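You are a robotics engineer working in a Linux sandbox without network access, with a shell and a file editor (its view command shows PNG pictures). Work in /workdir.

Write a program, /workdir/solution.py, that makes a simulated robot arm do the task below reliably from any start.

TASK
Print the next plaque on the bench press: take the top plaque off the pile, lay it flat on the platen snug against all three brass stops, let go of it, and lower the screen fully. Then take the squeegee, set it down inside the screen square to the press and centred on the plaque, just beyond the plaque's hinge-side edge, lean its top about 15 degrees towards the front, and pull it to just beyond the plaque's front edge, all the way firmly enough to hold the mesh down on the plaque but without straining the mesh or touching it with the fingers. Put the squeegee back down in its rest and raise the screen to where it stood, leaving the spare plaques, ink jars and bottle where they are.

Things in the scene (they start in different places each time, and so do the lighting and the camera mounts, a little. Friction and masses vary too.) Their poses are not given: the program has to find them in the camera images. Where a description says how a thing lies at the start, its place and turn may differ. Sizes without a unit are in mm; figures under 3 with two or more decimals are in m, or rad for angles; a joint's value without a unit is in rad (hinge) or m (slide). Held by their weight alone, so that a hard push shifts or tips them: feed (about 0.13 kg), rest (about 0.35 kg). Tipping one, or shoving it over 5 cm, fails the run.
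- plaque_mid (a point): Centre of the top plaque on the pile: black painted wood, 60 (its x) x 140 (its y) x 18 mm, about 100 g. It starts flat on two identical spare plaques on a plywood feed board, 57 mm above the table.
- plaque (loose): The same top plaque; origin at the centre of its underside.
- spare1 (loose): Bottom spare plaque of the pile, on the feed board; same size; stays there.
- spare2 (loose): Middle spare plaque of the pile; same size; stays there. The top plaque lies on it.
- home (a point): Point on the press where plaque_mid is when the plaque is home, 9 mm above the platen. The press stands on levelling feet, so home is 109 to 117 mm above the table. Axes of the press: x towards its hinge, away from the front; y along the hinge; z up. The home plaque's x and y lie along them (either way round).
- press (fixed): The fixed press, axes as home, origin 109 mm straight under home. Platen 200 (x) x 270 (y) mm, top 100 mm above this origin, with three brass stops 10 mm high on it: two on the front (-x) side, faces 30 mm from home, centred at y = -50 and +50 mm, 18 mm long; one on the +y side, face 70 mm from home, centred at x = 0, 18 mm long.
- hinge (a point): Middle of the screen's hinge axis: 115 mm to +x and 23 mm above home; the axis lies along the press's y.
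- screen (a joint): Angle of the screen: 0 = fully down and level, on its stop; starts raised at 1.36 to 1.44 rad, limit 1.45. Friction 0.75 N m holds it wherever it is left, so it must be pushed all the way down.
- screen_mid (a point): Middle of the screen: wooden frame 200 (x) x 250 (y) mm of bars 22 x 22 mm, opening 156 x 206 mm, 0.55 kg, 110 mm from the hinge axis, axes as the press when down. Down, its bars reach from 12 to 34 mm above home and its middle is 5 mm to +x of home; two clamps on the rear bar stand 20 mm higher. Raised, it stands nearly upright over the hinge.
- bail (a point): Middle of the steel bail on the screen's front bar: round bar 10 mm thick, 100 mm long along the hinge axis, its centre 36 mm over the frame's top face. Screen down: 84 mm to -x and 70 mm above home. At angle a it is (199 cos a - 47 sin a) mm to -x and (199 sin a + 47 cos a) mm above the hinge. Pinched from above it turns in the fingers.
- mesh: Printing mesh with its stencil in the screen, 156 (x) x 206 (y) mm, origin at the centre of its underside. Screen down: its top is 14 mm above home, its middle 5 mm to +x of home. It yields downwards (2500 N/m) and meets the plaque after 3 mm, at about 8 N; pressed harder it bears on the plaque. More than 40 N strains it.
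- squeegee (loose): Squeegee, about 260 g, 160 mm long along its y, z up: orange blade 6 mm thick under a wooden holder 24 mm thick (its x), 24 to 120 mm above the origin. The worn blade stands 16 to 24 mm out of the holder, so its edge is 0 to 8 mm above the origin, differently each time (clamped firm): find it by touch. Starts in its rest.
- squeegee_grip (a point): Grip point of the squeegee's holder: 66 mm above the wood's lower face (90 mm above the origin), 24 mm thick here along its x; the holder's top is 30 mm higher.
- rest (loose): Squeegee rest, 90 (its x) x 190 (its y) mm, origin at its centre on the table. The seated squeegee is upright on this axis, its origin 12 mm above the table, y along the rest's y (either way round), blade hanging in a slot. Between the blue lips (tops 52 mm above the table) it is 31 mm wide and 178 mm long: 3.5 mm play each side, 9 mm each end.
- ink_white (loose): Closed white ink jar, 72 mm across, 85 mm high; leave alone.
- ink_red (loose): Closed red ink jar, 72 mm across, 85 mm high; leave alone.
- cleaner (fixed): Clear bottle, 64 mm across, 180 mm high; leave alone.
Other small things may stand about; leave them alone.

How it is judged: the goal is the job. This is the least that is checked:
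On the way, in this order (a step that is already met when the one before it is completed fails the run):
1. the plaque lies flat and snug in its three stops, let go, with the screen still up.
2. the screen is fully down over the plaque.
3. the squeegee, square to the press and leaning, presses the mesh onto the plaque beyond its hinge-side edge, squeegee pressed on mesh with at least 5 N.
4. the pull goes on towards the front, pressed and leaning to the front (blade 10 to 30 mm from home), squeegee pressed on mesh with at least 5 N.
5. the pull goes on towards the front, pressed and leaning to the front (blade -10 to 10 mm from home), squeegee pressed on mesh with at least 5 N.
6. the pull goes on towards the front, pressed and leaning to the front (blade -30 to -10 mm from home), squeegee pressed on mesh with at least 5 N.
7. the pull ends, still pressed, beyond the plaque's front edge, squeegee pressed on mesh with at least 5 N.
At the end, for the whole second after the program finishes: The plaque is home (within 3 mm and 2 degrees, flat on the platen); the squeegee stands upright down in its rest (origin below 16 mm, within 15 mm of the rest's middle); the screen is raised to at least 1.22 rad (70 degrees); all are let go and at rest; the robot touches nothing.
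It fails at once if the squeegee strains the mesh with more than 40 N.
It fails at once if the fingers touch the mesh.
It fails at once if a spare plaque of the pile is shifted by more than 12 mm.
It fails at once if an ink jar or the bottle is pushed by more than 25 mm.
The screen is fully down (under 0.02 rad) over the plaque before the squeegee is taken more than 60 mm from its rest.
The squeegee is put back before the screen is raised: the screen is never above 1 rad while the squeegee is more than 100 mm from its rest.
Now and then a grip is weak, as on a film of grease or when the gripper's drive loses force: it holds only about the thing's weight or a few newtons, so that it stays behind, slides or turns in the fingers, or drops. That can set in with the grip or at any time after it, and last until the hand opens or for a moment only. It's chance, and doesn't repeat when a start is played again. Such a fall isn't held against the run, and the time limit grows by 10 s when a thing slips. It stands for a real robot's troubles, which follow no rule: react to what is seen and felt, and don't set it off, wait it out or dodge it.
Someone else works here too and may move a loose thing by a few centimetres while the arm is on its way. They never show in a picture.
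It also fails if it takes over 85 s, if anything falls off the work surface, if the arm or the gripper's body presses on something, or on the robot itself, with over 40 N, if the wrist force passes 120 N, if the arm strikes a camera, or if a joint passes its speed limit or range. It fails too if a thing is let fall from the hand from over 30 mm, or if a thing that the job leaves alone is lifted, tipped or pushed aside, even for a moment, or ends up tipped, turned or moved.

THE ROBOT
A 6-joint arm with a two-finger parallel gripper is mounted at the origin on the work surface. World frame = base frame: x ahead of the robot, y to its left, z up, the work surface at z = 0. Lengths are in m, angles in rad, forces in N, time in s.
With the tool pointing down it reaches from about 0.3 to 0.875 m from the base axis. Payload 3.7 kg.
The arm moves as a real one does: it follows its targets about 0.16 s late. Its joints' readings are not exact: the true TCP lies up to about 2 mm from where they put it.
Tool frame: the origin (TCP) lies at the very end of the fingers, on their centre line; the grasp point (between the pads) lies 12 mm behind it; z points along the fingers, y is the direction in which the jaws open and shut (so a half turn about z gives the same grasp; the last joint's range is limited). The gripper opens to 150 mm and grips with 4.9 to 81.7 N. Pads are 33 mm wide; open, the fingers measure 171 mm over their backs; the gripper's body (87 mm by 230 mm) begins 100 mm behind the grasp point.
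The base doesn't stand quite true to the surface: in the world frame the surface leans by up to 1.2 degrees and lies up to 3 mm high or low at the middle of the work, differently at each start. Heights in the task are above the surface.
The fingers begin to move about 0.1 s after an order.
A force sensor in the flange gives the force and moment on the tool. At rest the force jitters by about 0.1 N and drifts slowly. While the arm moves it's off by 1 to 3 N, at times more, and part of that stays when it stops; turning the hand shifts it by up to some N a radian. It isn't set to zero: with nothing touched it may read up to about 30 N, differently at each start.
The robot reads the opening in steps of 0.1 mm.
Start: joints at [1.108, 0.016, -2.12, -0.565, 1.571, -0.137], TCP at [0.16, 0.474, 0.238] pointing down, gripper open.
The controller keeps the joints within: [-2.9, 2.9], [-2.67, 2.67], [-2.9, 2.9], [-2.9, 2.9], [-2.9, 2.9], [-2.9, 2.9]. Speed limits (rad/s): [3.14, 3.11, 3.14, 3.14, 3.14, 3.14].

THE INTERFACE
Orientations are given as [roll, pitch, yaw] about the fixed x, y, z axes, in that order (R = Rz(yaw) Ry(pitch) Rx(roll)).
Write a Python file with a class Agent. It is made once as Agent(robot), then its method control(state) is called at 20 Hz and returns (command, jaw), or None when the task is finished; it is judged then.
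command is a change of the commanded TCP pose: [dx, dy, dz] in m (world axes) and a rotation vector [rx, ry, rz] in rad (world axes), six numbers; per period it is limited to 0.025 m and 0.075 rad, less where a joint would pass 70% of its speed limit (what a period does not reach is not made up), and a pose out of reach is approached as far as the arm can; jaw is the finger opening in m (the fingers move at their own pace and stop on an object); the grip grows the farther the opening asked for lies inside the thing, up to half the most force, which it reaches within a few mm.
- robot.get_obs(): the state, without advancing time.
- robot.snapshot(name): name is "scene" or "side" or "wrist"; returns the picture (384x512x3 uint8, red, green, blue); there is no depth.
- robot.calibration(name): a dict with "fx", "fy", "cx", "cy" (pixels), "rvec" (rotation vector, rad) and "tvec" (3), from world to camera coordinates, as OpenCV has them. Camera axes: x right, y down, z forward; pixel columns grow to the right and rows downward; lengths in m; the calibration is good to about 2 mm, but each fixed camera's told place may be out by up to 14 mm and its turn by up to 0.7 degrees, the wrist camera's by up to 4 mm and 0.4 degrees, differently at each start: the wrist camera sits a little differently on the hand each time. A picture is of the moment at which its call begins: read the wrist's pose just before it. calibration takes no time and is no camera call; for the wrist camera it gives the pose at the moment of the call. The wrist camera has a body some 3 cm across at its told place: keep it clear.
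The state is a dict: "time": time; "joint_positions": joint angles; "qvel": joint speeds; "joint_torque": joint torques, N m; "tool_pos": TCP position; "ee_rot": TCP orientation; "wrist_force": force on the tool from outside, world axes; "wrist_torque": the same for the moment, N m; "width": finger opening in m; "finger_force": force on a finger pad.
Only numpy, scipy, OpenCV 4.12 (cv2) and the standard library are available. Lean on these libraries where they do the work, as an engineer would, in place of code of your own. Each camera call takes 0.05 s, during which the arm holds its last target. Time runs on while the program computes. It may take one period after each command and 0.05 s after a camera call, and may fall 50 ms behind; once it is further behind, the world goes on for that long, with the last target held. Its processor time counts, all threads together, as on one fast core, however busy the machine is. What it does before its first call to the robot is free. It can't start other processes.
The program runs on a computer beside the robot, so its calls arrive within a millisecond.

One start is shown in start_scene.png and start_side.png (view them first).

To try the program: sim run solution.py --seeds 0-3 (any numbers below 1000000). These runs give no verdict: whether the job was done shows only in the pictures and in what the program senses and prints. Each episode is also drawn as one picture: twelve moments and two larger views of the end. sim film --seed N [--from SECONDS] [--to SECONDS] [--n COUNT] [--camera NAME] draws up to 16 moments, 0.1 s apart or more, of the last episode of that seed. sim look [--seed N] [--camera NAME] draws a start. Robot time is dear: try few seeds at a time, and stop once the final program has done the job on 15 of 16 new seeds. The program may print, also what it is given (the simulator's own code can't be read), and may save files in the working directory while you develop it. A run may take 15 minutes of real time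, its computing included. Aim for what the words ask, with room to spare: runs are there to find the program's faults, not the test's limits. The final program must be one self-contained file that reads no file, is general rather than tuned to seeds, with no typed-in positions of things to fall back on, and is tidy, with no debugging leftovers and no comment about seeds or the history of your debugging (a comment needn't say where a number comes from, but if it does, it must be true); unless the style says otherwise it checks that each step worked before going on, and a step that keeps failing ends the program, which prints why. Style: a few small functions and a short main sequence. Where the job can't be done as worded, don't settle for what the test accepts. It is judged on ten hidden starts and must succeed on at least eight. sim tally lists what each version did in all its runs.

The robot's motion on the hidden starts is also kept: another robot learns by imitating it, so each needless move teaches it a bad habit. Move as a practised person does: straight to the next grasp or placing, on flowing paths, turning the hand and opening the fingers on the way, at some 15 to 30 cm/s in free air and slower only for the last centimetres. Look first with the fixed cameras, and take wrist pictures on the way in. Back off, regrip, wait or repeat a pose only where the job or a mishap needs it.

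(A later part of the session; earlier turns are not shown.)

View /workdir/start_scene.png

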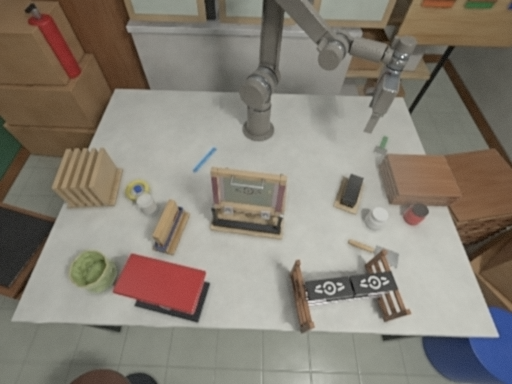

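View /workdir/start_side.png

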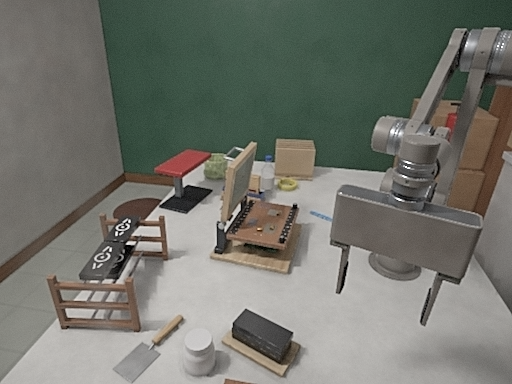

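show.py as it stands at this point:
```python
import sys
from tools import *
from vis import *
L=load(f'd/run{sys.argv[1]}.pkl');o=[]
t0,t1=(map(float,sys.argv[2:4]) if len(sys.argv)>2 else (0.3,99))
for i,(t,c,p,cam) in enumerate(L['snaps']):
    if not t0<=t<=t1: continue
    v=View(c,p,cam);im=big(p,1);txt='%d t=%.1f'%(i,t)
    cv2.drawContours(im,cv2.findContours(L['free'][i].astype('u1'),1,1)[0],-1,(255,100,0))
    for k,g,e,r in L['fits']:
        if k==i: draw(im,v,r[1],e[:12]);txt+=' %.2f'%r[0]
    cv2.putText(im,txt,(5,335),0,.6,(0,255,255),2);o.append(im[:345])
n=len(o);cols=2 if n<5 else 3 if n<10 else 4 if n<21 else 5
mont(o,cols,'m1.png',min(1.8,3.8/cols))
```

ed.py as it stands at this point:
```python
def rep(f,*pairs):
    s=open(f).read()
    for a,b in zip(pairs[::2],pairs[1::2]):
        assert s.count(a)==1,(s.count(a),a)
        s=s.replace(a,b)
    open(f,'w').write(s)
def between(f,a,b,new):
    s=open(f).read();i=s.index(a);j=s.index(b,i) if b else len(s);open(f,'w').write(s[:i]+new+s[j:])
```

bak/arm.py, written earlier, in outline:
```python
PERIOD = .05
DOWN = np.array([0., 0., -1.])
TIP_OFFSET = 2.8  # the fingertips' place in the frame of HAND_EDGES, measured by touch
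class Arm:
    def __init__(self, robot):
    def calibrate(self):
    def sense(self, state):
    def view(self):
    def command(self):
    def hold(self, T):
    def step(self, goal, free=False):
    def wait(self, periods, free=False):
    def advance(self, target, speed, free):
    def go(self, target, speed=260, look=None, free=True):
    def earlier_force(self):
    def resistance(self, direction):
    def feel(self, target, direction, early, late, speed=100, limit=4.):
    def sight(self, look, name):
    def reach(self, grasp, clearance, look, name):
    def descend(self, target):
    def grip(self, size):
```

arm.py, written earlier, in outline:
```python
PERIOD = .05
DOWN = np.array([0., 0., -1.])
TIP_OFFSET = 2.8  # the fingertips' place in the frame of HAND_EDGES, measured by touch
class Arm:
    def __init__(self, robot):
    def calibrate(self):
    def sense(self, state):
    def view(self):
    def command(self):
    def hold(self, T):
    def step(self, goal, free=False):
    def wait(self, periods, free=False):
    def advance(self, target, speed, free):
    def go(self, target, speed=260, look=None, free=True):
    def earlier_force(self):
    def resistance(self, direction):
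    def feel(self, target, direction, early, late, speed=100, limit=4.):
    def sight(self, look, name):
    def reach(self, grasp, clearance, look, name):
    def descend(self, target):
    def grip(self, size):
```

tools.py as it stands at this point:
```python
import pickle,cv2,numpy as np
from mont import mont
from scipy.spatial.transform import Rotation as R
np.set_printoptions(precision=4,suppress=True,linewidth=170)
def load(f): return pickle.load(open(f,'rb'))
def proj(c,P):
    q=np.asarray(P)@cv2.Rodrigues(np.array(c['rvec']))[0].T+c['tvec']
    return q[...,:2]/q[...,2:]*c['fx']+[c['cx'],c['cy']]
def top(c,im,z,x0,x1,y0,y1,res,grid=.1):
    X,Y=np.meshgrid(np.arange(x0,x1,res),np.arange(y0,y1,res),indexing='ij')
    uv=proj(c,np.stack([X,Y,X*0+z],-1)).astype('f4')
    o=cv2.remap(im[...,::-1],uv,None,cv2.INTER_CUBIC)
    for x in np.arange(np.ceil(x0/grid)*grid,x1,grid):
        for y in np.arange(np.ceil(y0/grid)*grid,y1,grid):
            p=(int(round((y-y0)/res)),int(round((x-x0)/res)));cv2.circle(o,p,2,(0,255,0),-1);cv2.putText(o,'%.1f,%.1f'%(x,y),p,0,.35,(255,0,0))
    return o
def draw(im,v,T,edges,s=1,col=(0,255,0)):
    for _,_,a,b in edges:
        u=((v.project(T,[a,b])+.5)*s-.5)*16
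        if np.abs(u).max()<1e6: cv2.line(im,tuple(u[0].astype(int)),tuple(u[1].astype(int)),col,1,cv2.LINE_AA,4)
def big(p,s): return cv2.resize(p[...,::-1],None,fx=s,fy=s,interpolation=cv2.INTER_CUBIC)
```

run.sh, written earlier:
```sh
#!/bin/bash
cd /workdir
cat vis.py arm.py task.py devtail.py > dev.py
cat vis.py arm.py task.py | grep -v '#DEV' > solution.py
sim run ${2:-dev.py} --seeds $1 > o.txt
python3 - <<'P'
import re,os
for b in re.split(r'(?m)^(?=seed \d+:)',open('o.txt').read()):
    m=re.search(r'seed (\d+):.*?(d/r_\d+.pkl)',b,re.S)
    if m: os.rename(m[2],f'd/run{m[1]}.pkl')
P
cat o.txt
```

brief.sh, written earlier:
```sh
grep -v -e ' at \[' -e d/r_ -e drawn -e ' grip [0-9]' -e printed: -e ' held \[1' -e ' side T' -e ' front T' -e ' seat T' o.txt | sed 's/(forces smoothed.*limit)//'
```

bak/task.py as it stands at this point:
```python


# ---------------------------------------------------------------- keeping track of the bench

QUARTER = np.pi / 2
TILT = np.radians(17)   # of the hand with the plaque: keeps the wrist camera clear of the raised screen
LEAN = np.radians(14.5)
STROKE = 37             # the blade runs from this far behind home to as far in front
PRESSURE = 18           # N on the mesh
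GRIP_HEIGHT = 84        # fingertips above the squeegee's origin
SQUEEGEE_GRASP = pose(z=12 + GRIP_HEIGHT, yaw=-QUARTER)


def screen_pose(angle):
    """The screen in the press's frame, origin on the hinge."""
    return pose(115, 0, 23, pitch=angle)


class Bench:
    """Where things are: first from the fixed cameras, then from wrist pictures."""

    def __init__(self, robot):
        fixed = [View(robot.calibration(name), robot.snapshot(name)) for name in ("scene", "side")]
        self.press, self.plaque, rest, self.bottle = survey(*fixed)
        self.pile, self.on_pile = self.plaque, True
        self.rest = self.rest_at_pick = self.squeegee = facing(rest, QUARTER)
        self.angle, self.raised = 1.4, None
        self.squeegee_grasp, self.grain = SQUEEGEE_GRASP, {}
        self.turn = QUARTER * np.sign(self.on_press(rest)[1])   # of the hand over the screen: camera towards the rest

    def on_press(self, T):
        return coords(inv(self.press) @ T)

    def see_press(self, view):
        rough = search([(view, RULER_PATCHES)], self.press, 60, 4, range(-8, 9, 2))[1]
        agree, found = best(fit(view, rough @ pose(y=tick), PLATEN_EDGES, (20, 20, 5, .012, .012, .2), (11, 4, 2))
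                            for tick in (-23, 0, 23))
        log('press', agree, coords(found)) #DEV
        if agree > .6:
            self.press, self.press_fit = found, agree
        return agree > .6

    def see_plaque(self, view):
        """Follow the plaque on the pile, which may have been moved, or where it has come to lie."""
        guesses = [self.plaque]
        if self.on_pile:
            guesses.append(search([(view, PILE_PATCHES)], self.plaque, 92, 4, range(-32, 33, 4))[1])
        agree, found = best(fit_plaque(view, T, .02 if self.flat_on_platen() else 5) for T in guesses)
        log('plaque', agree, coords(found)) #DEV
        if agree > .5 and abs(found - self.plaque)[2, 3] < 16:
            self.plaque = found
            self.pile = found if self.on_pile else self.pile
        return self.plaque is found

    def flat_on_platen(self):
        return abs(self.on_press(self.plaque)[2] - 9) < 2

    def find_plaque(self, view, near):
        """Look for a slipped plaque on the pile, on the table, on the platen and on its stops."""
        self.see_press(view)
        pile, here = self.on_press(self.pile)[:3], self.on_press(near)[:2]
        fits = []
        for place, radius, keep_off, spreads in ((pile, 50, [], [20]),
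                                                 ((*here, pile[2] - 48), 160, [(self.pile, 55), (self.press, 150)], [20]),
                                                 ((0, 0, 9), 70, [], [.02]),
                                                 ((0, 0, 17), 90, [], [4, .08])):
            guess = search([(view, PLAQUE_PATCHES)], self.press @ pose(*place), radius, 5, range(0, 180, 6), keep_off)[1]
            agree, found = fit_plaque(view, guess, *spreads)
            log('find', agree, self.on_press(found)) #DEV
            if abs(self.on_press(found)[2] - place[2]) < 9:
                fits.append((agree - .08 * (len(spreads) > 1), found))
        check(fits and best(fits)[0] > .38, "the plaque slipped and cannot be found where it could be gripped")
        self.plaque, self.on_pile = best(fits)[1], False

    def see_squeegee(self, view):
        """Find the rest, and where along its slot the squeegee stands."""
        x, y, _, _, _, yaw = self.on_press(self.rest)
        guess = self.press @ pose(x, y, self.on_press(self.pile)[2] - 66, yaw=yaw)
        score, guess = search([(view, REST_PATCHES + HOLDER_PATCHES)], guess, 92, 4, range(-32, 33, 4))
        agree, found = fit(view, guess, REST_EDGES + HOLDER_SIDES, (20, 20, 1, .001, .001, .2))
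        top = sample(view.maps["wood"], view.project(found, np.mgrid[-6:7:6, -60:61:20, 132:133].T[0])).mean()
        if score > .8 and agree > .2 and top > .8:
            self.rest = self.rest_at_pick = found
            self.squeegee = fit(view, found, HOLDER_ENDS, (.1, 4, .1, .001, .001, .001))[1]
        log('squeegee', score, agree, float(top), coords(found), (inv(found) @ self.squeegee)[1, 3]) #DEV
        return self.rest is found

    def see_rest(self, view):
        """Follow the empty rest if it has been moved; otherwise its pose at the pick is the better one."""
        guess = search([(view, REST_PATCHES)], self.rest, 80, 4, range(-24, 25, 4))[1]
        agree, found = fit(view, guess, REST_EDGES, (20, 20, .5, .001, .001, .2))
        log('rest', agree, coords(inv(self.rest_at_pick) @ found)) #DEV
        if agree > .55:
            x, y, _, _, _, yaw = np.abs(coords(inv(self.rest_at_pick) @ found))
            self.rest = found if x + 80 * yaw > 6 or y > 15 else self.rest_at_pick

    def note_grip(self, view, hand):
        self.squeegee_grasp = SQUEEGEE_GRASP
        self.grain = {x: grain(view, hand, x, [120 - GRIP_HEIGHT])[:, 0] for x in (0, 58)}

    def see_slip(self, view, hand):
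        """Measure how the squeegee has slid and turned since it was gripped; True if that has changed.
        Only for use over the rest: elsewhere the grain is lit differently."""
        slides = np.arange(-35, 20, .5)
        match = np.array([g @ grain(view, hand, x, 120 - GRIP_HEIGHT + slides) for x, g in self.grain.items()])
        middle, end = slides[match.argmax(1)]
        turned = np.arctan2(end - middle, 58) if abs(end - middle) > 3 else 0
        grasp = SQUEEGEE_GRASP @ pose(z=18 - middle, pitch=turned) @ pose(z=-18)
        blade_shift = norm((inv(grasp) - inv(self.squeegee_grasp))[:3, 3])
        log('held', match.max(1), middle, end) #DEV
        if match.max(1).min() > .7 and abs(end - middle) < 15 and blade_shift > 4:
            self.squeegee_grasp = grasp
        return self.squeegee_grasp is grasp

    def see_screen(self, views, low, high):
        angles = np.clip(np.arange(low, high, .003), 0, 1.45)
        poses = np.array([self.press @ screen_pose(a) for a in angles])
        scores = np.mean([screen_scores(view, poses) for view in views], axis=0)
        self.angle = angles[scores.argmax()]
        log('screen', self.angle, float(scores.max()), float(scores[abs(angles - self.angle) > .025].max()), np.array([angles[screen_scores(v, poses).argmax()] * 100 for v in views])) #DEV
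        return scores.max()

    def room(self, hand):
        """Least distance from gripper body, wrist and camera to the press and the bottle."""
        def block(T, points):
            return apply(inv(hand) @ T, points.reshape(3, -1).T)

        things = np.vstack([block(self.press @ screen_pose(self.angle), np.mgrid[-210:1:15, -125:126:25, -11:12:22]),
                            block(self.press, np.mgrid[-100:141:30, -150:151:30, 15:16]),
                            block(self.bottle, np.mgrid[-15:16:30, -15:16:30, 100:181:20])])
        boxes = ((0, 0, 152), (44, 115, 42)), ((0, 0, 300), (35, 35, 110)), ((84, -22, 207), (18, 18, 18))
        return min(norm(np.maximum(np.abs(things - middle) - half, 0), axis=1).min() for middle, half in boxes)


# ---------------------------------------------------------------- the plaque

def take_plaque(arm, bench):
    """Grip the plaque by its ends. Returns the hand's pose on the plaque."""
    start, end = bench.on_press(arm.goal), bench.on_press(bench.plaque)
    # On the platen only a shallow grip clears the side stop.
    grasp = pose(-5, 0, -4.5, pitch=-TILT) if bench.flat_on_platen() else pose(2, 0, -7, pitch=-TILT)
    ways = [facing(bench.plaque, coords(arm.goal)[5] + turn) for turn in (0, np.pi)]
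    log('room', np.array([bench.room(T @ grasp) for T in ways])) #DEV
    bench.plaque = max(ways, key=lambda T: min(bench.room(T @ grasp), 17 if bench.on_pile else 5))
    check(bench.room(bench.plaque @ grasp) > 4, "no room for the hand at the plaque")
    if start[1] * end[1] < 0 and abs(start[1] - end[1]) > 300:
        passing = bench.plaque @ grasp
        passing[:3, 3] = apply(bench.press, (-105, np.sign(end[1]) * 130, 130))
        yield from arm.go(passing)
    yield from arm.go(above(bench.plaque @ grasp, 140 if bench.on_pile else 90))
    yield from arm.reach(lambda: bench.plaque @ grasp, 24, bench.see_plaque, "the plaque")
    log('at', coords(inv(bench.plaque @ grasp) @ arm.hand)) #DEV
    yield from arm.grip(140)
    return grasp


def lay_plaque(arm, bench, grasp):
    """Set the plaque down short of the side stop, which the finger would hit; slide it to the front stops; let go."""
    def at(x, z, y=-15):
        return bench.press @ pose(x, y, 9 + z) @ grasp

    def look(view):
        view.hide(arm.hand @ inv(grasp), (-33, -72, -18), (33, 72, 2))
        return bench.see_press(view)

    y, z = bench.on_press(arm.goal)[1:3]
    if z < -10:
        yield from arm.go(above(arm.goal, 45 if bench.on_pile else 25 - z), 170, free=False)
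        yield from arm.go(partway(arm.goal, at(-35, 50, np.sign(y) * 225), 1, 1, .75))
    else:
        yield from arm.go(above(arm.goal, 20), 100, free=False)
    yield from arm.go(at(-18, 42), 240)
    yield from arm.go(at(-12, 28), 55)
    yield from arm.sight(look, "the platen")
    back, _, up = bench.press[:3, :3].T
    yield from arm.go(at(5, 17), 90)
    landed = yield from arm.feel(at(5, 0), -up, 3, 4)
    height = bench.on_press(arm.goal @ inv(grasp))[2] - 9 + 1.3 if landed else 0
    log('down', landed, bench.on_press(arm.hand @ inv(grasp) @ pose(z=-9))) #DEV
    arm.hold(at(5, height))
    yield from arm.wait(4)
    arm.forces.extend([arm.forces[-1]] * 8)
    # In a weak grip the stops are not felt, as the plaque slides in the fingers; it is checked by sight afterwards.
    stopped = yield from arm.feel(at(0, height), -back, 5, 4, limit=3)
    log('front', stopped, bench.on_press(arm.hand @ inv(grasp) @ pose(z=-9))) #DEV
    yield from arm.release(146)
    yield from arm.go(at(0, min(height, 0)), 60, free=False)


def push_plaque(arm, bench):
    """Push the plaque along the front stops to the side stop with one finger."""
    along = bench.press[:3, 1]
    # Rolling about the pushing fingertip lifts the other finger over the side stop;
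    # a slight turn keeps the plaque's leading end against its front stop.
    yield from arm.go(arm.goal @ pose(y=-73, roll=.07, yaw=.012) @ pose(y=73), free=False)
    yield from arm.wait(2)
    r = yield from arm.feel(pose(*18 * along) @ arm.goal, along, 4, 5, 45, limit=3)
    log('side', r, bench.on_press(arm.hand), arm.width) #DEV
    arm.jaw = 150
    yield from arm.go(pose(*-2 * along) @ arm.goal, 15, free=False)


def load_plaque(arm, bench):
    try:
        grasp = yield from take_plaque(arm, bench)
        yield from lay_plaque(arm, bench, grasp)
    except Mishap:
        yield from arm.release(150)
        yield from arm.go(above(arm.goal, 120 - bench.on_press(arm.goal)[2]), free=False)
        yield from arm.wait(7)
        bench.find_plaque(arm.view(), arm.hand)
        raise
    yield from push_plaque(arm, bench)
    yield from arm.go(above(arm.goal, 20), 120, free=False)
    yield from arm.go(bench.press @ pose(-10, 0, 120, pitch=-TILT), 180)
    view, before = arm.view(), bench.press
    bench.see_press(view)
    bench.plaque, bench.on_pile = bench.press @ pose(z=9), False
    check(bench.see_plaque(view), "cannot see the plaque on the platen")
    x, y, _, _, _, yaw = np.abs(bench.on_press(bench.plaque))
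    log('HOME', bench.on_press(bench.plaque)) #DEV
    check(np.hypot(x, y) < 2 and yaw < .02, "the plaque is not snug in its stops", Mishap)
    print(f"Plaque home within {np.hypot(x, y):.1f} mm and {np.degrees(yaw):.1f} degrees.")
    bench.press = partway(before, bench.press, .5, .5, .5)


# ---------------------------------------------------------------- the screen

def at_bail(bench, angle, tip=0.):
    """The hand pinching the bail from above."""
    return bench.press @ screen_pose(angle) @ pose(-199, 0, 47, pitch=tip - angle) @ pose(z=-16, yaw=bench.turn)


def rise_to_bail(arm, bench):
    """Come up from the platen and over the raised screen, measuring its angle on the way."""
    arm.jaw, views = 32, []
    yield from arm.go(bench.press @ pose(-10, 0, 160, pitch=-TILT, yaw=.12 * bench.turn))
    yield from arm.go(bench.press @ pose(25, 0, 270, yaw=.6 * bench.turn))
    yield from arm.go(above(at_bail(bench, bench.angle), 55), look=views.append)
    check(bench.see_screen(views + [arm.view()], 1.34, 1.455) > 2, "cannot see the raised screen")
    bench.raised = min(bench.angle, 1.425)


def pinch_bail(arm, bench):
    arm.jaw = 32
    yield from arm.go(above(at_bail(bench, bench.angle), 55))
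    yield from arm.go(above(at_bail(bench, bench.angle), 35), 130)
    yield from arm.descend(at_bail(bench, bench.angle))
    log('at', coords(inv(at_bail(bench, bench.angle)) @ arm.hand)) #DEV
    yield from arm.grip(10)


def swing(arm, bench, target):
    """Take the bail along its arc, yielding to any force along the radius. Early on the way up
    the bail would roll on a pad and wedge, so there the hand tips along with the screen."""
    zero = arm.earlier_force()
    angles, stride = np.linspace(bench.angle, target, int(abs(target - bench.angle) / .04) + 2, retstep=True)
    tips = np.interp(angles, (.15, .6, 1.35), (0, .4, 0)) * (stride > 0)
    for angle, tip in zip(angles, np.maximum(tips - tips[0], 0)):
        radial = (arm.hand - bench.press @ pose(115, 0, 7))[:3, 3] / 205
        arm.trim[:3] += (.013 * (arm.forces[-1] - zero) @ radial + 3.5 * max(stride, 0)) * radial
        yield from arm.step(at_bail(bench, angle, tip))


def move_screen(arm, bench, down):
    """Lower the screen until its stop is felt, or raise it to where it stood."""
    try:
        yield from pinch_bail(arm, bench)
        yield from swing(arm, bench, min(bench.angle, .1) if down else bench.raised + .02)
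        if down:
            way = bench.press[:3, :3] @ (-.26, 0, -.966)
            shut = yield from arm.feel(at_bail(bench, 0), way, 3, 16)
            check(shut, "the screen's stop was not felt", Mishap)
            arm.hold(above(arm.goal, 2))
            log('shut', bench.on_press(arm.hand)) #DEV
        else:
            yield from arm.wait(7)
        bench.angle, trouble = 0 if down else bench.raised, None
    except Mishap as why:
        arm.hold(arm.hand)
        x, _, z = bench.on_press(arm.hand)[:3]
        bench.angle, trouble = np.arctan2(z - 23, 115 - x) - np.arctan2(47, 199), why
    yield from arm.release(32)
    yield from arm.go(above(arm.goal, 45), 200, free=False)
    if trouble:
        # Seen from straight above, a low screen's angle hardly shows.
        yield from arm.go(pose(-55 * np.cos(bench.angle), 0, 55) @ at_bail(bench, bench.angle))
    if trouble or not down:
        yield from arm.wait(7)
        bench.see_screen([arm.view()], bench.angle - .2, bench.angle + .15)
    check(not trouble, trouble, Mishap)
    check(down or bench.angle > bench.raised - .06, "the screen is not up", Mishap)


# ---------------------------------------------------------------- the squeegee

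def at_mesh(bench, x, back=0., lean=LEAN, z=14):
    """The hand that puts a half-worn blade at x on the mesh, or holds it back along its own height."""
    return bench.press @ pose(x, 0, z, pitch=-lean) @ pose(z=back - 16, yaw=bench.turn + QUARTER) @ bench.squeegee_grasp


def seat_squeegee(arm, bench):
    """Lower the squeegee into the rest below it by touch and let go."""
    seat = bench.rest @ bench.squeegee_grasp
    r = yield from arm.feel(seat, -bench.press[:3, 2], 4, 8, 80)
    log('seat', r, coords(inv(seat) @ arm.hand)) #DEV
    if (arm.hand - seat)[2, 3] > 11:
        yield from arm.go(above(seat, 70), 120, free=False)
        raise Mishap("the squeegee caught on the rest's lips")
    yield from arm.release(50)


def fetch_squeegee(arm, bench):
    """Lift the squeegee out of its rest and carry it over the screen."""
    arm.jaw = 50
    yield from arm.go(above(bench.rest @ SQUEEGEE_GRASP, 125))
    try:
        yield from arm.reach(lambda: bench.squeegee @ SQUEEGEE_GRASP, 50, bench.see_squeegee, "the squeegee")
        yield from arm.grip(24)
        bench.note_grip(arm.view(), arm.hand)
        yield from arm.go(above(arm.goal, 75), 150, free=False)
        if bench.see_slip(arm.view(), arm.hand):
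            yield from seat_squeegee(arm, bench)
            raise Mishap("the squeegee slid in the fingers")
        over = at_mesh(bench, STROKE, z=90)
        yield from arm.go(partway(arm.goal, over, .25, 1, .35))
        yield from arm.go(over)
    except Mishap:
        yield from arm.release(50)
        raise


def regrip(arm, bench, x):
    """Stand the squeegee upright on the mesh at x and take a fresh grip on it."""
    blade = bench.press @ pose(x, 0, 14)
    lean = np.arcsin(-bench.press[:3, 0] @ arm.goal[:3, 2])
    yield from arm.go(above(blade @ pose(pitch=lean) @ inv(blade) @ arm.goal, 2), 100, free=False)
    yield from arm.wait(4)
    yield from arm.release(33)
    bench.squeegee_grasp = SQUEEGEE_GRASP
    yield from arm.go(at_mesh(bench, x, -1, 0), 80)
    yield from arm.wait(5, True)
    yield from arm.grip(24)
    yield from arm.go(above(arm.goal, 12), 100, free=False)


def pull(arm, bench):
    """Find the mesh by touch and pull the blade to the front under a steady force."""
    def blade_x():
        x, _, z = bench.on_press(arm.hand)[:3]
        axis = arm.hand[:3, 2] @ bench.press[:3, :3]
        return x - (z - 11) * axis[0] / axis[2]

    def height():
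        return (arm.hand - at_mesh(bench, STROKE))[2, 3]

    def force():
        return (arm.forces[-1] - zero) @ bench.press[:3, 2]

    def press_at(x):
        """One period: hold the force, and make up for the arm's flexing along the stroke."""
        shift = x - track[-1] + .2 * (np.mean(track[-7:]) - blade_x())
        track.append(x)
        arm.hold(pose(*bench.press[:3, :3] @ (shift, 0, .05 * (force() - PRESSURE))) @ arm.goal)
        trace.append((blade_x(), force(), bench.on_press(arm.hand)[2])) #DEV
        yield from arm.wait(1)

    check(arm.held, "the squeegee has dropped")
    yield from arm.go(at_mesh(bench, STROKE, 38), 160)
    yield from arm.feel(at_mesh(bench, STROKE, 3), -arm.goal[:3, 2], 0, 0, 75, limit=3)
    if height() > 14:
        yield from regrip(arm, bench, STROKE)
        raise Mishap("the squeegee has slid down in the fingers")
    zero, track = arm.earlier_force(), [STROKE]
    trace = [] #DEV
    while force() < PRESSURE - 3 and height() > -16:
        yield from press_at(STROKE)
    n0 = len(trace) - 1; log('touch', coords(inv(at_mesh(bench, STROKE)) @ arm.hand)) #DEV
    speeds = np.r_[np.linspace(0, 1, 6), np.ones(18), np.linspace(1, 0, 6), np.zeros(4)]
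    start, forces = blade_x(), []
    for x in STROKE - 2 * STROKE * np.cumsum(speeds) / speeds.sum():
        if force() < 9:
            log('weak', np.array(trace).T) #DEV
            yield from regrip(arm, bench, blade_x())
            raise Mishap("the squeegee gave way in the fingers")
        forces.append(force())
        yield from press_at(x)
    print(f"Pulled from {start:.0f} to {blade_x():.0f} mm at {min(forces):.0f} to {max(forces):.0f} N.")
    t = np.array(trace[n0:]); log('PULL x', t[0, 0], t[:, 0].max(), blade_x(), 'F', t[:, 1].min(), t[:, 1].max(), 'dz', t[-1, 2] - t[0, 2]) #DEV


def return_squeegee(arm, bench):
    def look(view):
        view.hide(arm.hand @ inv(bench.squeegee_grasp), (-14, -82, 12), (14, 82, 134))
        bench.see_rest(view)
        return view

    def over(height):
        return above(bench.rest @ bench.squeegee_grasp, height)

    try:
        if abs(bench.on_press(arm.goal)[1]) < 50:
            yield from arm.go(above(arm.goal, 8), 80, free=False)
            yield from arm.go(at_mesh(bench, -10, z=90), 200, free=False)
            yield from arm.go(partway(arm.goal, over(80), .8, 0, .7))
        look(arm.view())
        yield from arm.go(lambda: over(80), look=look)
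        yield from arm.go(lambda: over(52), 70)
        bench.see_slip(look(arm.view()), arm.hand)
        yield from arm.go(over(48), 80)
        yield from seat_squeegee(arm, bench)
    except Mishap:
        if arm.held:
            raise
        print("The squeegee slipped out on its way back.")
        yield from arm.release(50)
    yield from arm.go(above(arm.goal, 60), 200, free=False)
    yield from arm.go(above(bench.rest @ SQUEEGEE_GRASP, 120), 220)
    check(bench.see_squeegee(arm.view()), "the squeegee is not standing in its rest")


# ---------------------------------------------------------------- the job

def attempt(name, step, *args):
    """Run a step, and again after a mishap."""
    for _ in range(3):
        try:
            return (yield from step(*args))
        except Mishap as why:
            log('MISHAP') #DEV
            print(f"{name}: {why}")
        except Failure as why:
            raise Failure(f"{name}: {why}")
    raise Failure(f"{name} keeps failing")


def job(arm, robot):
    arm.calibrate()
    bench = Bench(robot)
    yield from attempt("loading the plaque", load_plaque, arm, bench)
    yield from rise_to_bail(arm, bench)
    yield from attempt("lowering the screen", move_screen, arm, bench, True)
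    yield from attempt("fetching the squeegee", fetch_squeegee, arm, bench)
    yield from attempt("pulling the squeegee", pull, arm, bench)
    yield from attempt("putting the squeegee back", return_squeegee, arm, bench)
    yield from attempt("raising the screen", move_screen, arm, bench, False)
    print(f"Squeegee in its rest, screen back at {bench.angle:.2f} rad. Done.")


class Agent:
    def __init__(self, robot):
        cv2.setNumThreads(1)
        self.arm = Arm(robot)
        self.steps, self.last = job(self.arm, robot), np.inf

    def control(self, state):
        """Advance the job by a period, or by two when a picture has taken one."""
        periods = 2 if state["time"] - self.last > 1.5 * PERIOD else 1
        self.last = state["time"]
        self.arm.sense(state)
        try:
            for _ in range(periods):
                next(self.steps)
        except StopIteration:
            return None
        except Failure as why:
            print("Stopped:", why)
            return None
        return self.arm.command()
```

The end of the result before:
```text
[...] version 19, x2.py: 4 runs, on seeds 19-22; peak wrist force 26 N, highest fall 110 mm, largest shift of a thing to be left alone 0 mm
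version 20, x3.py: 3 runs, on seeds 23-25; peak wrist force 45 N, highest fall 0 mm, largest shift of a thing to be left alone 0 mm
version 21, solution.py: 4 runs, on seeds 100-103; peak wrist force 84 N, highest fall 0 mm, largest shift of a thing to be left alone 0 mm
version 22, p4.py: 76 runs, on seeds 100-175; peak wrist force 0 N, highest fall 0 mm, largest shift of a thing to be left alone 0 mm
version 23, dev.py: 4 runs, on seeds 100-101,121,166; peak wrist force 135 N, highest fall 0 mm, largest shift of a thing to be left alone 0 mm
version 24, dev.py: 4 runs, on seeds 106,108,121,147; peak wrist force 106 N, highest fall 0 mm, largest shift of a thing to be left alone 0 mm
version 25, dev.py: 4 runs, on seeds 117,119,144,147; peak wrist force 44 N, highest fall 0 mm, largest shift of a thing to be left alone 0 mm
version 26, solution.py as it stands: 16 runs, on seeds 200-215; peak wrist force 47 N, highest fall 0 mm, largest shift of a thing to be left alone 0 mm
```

```bash
cd /workdir; cp $(ls -t pics/*_208.png | head -1) m3.png; ./run.sh 208,215 >/dev/null; sh brief.sh; python3 show.py 208 7 14; cp m1.png m2.png; python3 show.py 215 18 23
```

View /workdir/m3.png

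View /workdir/m2.png

View /workdir/m1.png

```text
seed 208: ran (41.28 s, 0.23 s of it while the program computed)
  peaks : {'wrist_N': 42.75, 'joint_speed': 0.48}
    0.00 press 3.180
    0.00 squeegee 2.949
    0.00 pile 2.421
    0.00 room 40 False
    3.62 plaque 0.990 [ 371.11 -218.02   64.82    0.     -0.    103.91]
    3.92 plaque 0.890 [ 370.85 -217.9    64.9     0.      0.    103.99]
    4.12 plaque 0.960 [ 370.73 -218.03   63.98    0.01   -0.    104.03]
    7.78 press 0.920 [451.94  32.29 109.84   0.42   0.36   1.13]
    8.82 down True [  5.42 -14.94  -0.86  -0.01  -0.02  -0.16]
    9.78 front [ -0.67 -14.26  -0.72   0.01  -0.05  -0.1 ]
    11.18 side [ -0.33   3.24   4.66   3.72 -16.92   0.55] 146.020
    12.07 press 0.910 [451.92  32.32 109.69   0.54   0.54   1.16]
    12.07 plaque 0.630 [452.11  32.16 118.69   0.54   0.54   0.89]
    12.07 HOME [ 0.11 -0.08  9.    0.    0.   -0.27]
    Plaque home within 0.1 mm and 0.3 degrees.
    13.57 screen 1.415 3.320 2.189 [141.8 141.5]
    17.62 shut [-83.24   0.21  54.01  -0.19   0.06  90.07]
    19.98 squeegee 1.648 0.379 1.000 [432.01 426.91   2.61   0.31  -0.6  105.72] 1.061
    20.32 squeegee 1.703 0.439 1.000 [432.03 427.09   2.25   0.31  -0.61 105.89] 1.626
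    22.32 held [0.99 0.99] 1.000 2.000
    27.38 touch [ -0.18   1.23 -10.37  -0.68  -0.01   0.03]
    Pulled from 39 to -39 mm at 15 to 22 N.
    29.07 PULL x 39.094 39.659 -38.778 F 15.231 21.849 dz -0.158
    30.88 rest 0.415 [-0.48  0.01  0.09  0.   -0.   -0.26]
    31.18 rest 0.605 [ 0.53 -0.43 -0.05 -0.    0.   -0.5 ]
    31.77 rest 0.712 [ 1.11  0.37 -0.07 -0.   -0.   -0.49]
    31.77 held [0.71 0.97] 12.000 12.000
    33.17 seat [ 0.89  0.65  1.76  0.09 -0.17 -0.16]
    34.02 squeegee 1.685 0.293 1.000 [431.93 426.36   2.34   0.3   -0.61 106.36] -2.301
    39.92 screen 1.410 3.248 1.975 [141.]
    Squeegee in its rest, screen back at 1.41 rad. Done.
seed 215: ran (21.83 s, 0.23 s of it while the program computed)
  peaks : {'wrist_N': 28.86, 'joint_speed': 0.51}
    0.00 press 2.582
    0.00 squeegee 2.673
    0.00 pile 2.939
    0.00 room 40 True
    3.63 plaque 0.980 [ 509.13  213.87   60.43   -0.     -0.   -116.97]
    3.93 plaque 0.920 [ 509.05  213.71   59.75   -0.      0.   -116.9 ]
    4.18 plaque 0.840 [ 508.76  213.34   59.57   -0.      0.   -116.95]
    8.18 press 0.872 [567.44 -52.69 113.    -0.36   1.11   8.29]
    9.23 down True [  5.69 -15.33  -1.38  -0.02  -0.1    0.13]
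    10.08 front [  1.35 -15.22  -1.31  -0.02  -0.1    0.1 ]
    11.53 side [ -0.35   2.87   4.69   3.65 -16.95   0.8 ] 146.020
    12.43 press 0.875 [567.42 -52.64 113.38  -0.33   1.35   8.29]
    12.43 plaque 0.790 [568.67 -52.64 122.36  -0.34   1.35   8.03]
    12.43 HOME [ 1.03 -0.24  9.    0.    0.   -0.26]
    Plaque home within 1.1 mm and 0.3 degrees.
    13.93 screen 1.382 3.122 2.006 [138.2 138.2]
    18.03 shut [-82.83   1.25  53.92   0.35   0.06 -89.96]
    19.93 squeegee 1.230 0.714 0.679 [ 433.57 -360.32    0.33    1.06    0.71   80.27] -13.614
    20.08 squeegee 1.338 0.676 0.772 [ 433.67 -360.38    0.37    1.06    0.72   80.32] -13.525
    20.23 squeegee 1.346 0.673 0.769 [ 433.77 -360.47    0.15    1.06    0.72   80.31] -13.407
    20.38 squeegee 1.344 0.725 0.781 [ 433.71 -360.54    0.31    1.06    0.71   80.37] -13.487
    Stopped: fetching the squeegee: cannot see the squeegee
2 run
```

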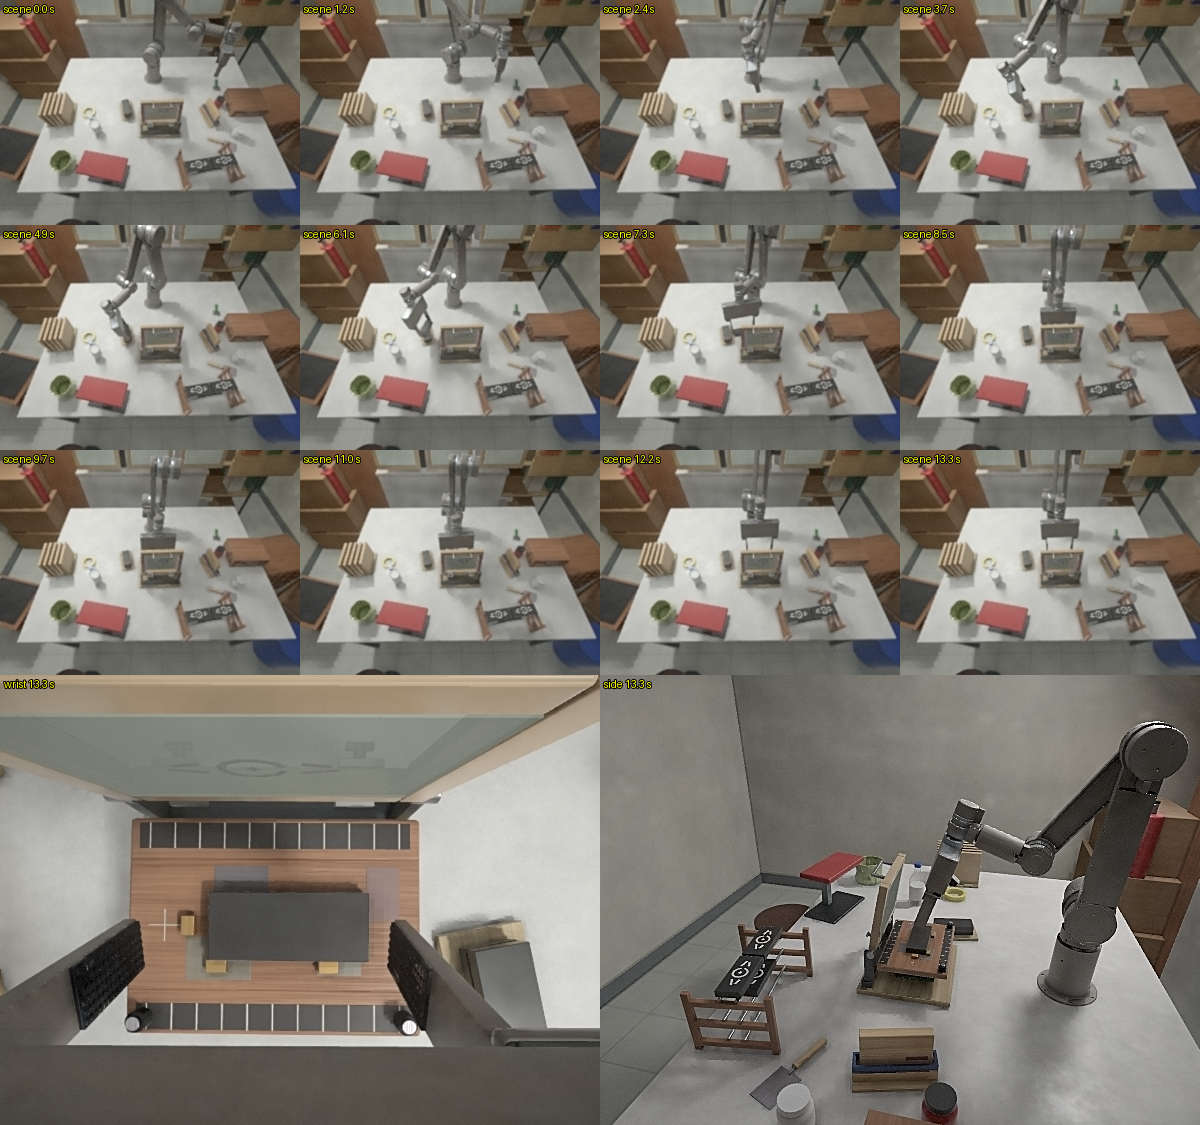

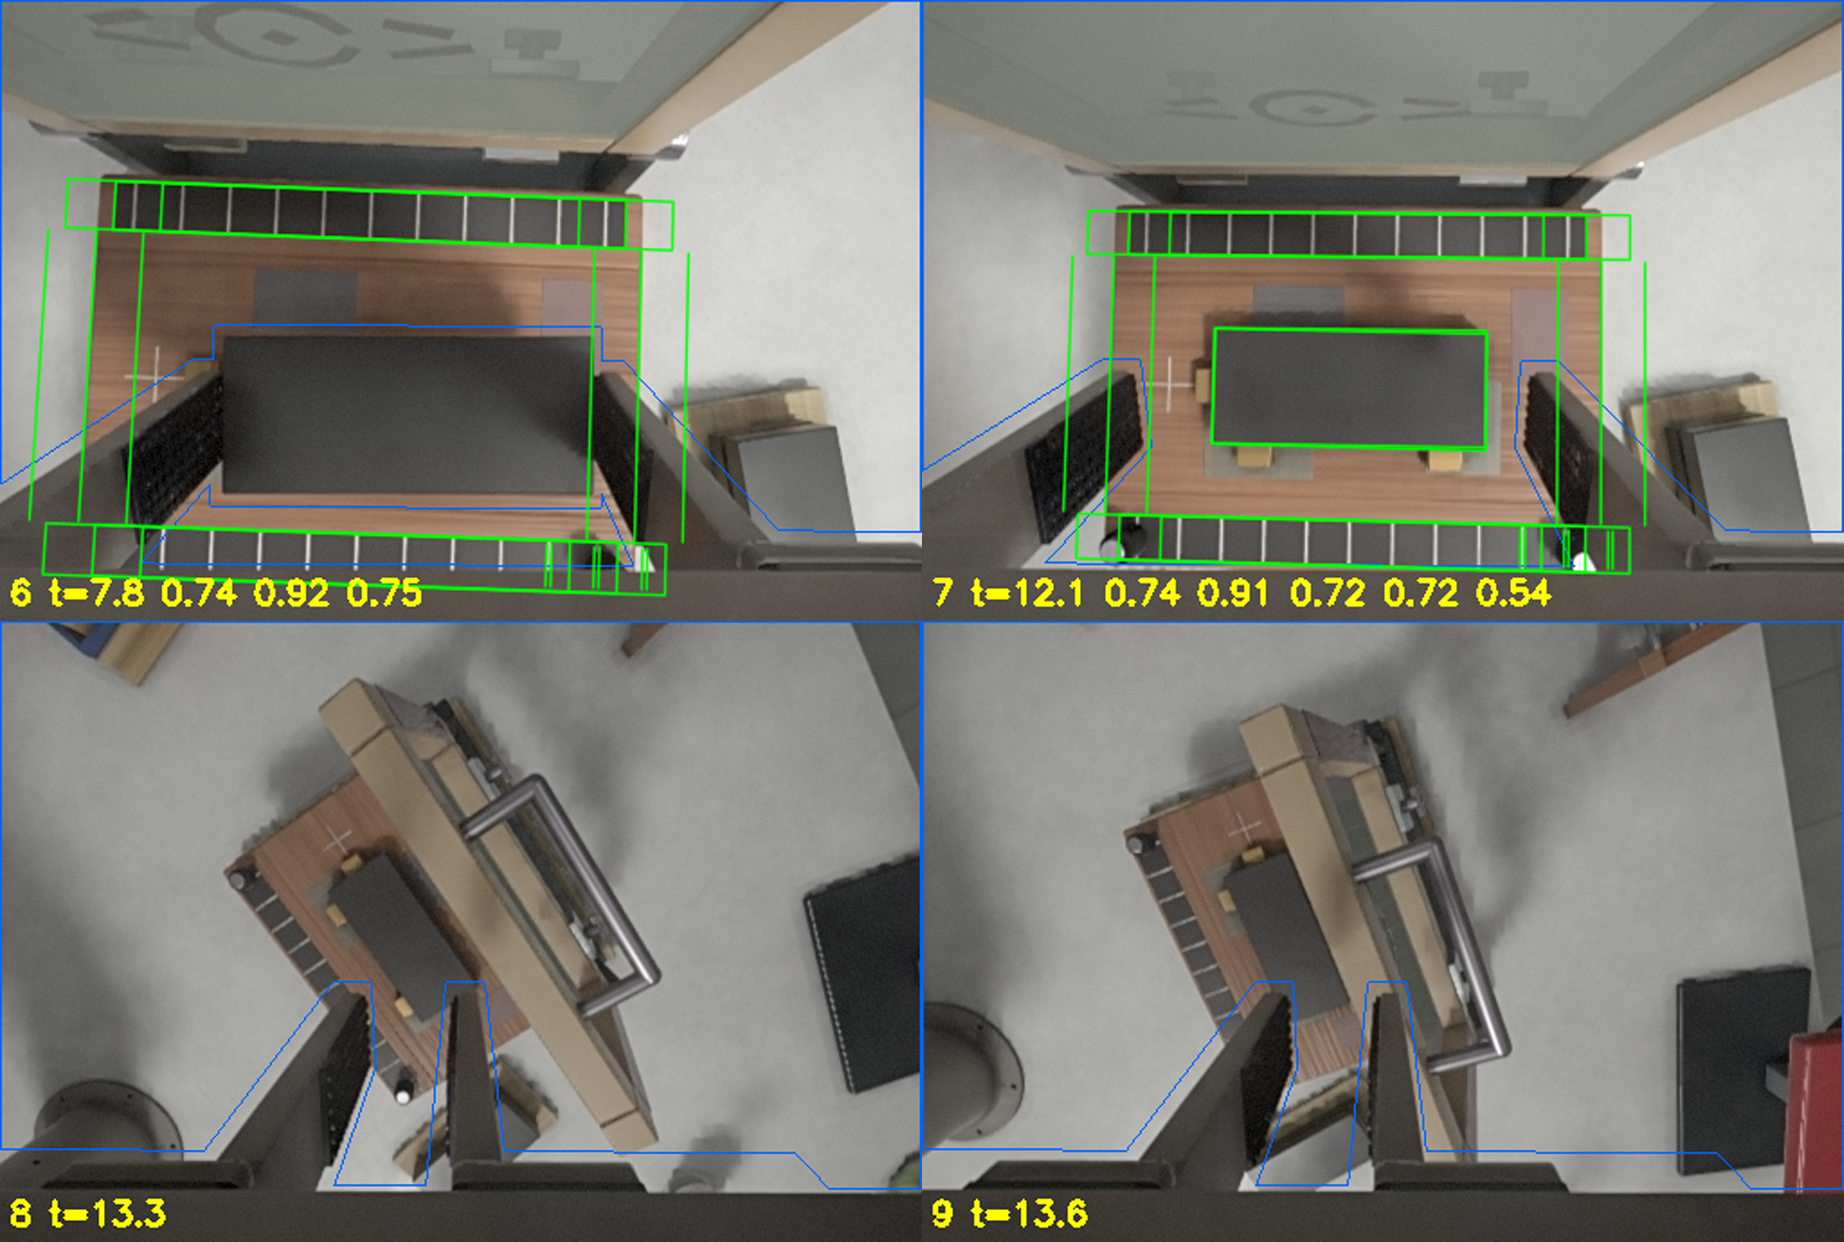

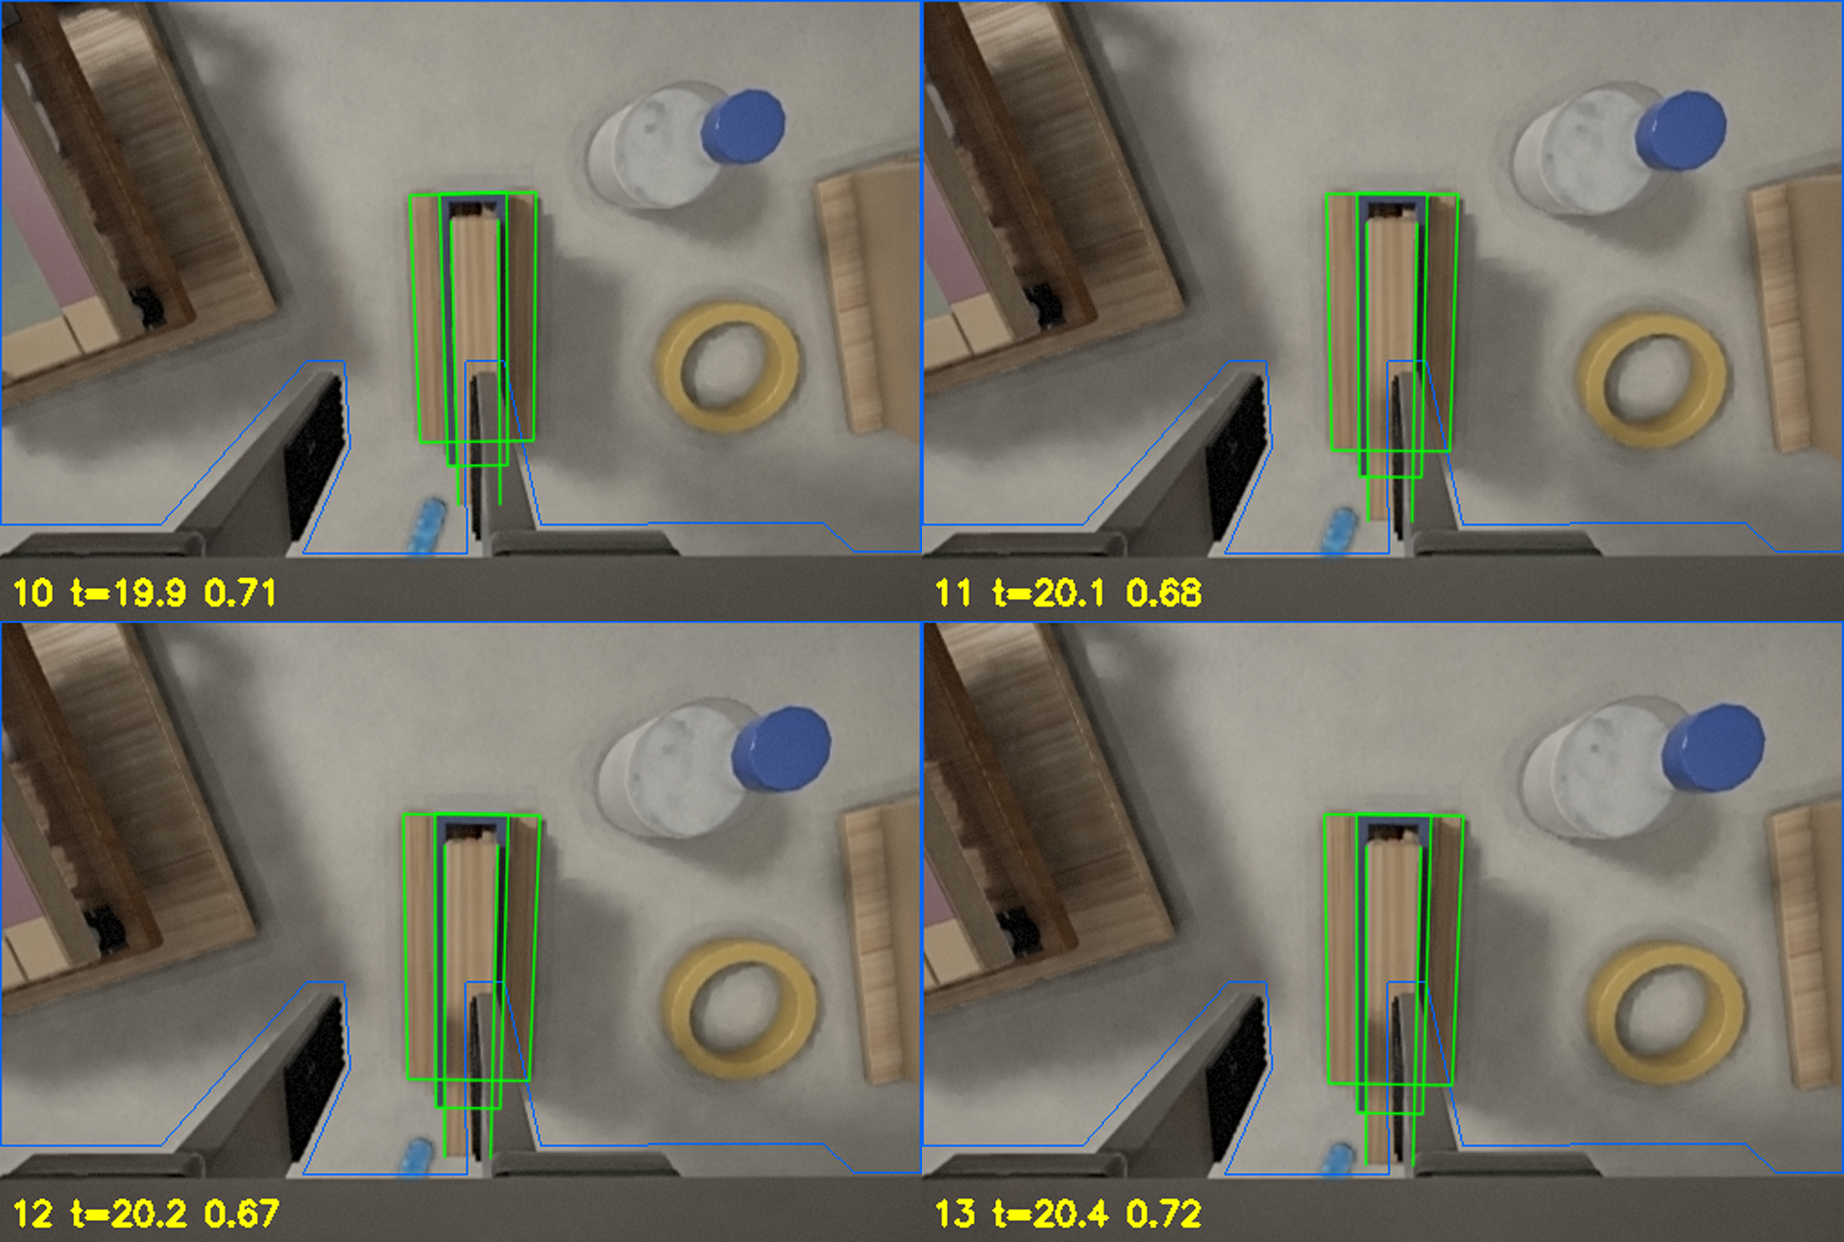

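```bash
cd /workdir; python3 - <<'E'
from ed import *
rep('task.py','''        guesses = [self.plaque]
        if self.on_pile:
            guesses.append(search([(view, PILE_PATCHES)], self.plaque, 92, 4, range(-32, 33, 4))[1])
''','''        patches, radius = (PILE_PATCHES, 92) if self.on_pile else (PLAQUE_PATCHES, 40)
        guesses = [search([(view, patches)], self.plaque, radius, 4, range(-32, 33, 4))[1], self.plaque]
        if self.flat_on_platen():
            guesses += [self.plaque @ pose(y=shift) for shift in (-18, -9, 9)]
''',
'''        top = sample(view.maps["wood"], view.project(found, np.mgrid[-6:7:6, -60:61:20, 132:133].T[0])).mean()
        if score > 1 and''','''        pixels = view.project(found, np.mgrid[-6:7:6, -60:61:10, 132:133].T[0])
        top = sample(view.maps["wood"] * view.free, pixels).sum() / max(sample(view.free, pixels).sum(), 6)
        if score > .7 and''',
'def at(x, z, y=-15):','def at(x, z):','pose(x, y, 9 + z) @ grasp','pose(x, -SHORT, 9 + z) @ grasp',
'''    yield from arm.feel(pose(*18 * along) @ arm.goal, along, 4, 5, 45, limit=3)
''','''    snug = pose(*(SHORT + 3) * along) @ arm.goal
    yield from arm.go(pose(*-7 * along) @ snug, 50, free=False)
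    yield from arm.feel(snug, along, 4, 5, limit=3)
''',
'LEAN = np','SHORT = 18              # the plaque is set down this far from the side stop, to leave room for the finger\nLEAN = np',
'"""Set the plaque down short of the side stop, which the finger would hit; slide it to the front stops; let go."""','"""Set the plaque down short of the side stop, slide it to the front stops and let go."""')
E
cat vis.py arm.py task.py | grep -v '#DEV' > lib.py; cat > t18.py <<'E'
from tools import *
from lib import *
import glob
np.set_printoptions(precision=1)
for f in sorted(glob.glob('d/run*.pkl')):
    L=load(f)
    if not 11<=int(f[5:-4]): continue
    P={}
    for k,g,e,r in L['fits']:
        if len(e)>40 and r[0]>P.get(k,(.7,))[0]:P[k]=r
    K=[(k,r) for k,g,e,r in L['fits'] if len(e)==4 and k in P and norm(coords(inv(P[k][1])@r[1])[:2])<3]
    if not K: continue
    k,r=K[-1];t,c,p,cam=L['snaps'][k];v=View(c,p,cam);v.free=L['free'][k].astype('f4');out=[]
    for d in(pose(),pose(y=5),pose(y=13),pose(-5,17,yaw=.08)):
        b=Bench.__new__(Bench);b.press=P[k][1];b.on_pile=False;b.pile=None;b.plaque=b.press@pose(z=9)@d
        out.append(b.on_press(b.plaque)[[0,1,5]]*[1,1,57] if b.see_plaque(v) else 'NO')
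    print(f,*out)
E
python3 t18.py
```

```text
d/run100.pkl [ 0.5 -0.4 -0.6] [ 0.4 -0.4 -0.6] [ 0.4 -0.4 -0.6] [ 0.4 -0.4 -0.6]
d/run101.pkl [ 0.3  0.2 -0.4] [ 0.3  0.2 -0.4] [ 0.3  0.2 -0.4] [ 0.3  0.2 -0.4]
d/run106.pkl [ 1.1 -0.3 -0.6] [ 1.1 -0.3 -0.9] [ 1.1 -0.3 -0.5] [ 1.1 -0.2 -0.5]
d/run108.pkl [ 0.3 -0.2 -0.2] [ 0.3 -0.2 -0.2] [ 0.3 -0.2 -0.2] [ 0.3 -0.2 -0.2]
d/run11.pkl [ 0.4 -0.  -0.3] [ 0.4 -0.  -0.3] [ 0.4 -0.  -0.3] [ 0.4 -0.  -0.3]
d/run117.pkl [ 0.7  0.1 -0.4] [ 0.7  0.2 -0.5] [ 0.7  0.1 -0.4] [ 0.7  0.1 -0.4]
d/run119.pkl [ 0.2 -0.2 -0. ] [ 0.2 -0.2 -0. ] [ 0.2 -0.2 -0. ] [ 0.2 -0.2 -0. ]
d/run12.pkl [ 1.2  0.5 -0.5] [ 1.2  0.4 -0.5] [ 1.2  0.5 -0.4] [ 1.2  0.5 -0.4]
d/run121.pkl [ 0.  -0.1 -0.2] [-0.  -0.  -0.2] [ 0.  -0.1 -0.2] [ 0.  -0.1 -0.4]
d/run13.pkl [ 0.8 -0.4 -0.5] [ 0.6 -0.5 -0.3] [ 0.6 -0.4 -0.2] [ 0.6 -0.5 -0.3]
d/run14.pkl [ 0.2 -0.1 -0.4] [ 0.  -0.1 -0.2] [ 0.  -0.1 -0.2] [ 0.  -0.1 -0.2]
d/run144.pkl [ 0.2 -0.3 -0.3] [ 0.1 -0.3 -0.4] [ 0.1 -0.3 -0.3] [ 0.1 -0.3 -0.3]
d/run147.pkl [0.4 0.  0. ] [0.4 0.  0. ] [0.4 0.  0. ] [ 0.5  0.  -0. ]
d/run15.pkl [ 0.9 -0.1 -0.3] [ 0.9 -0.1 -0.3] [ 0.9 -0.1 -0.4] [ 0.8 -0.1 -0.3]
d/run16.pkl [ 0.8  0.  -0.6] [ 0.8 -0.  -0.6] [ 0.8  0.  -0.6] [ 0.8 -0.  -0.7]
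d/run166.pkl [ 0.4 -0.1 -0.7] [ 0.4 -0.1 -0.7] [ 0.4 -0.1 -0.7] [ 0.4 -0.1 -0.7]
d/run17.pkl [-0.  -0.5 -0.4] [-0.1 -0.5 -0.4] [-0.1 -0.5 -0.4] [-0.  -0.5 -0.4]
d/run18.pkl [ 1.  -0.3 -0.9] [ 0.9 -0.3 -0.9] [ 1.  -0.3 -0.9] [ 1.  -0.3 -0.9]
d/run208.pkl [ 0.1 -0.1 -0.3] [ 0.1 -0.1 -0.2] [ 0.1 -0.1 -0.2] [ 0.1 -0.1 -0.3]
d/run21.pkl [ 0.5 -0.3 -0.1] [ 0.5 -0.3  0.1] [ 0.5 -0.3  0.1] [ 0.5 -0.3  0. ]
d/run215.pkl [ 1.  -0.2 -0.3] [ 1.  -0.2 -0.3] [ 1.  -0.2 -0.2] [ 1.  -0.2 -0.2]
d/run23.pkl [ 0.2 -0.3 -0.2] [ 0.1 -0.3 -0.1] [ 0.2 -0.2 -0.2] [ 0.3 -0.2 -0.3]
d/run24.pkl [ 1.  -0.9 -0.2] [ 1.  -0.4 -0.2] [ 1.  -0.4 -0.2] [ 0.8 -1.  -0.3]
d/run25.pkl [ 0.5 -0.1 -0.4] [ 0.5 -0.1 -0.4] [ 0.5 -0.1 -0.4] [ 0.5 -0.1 -0.4]
```

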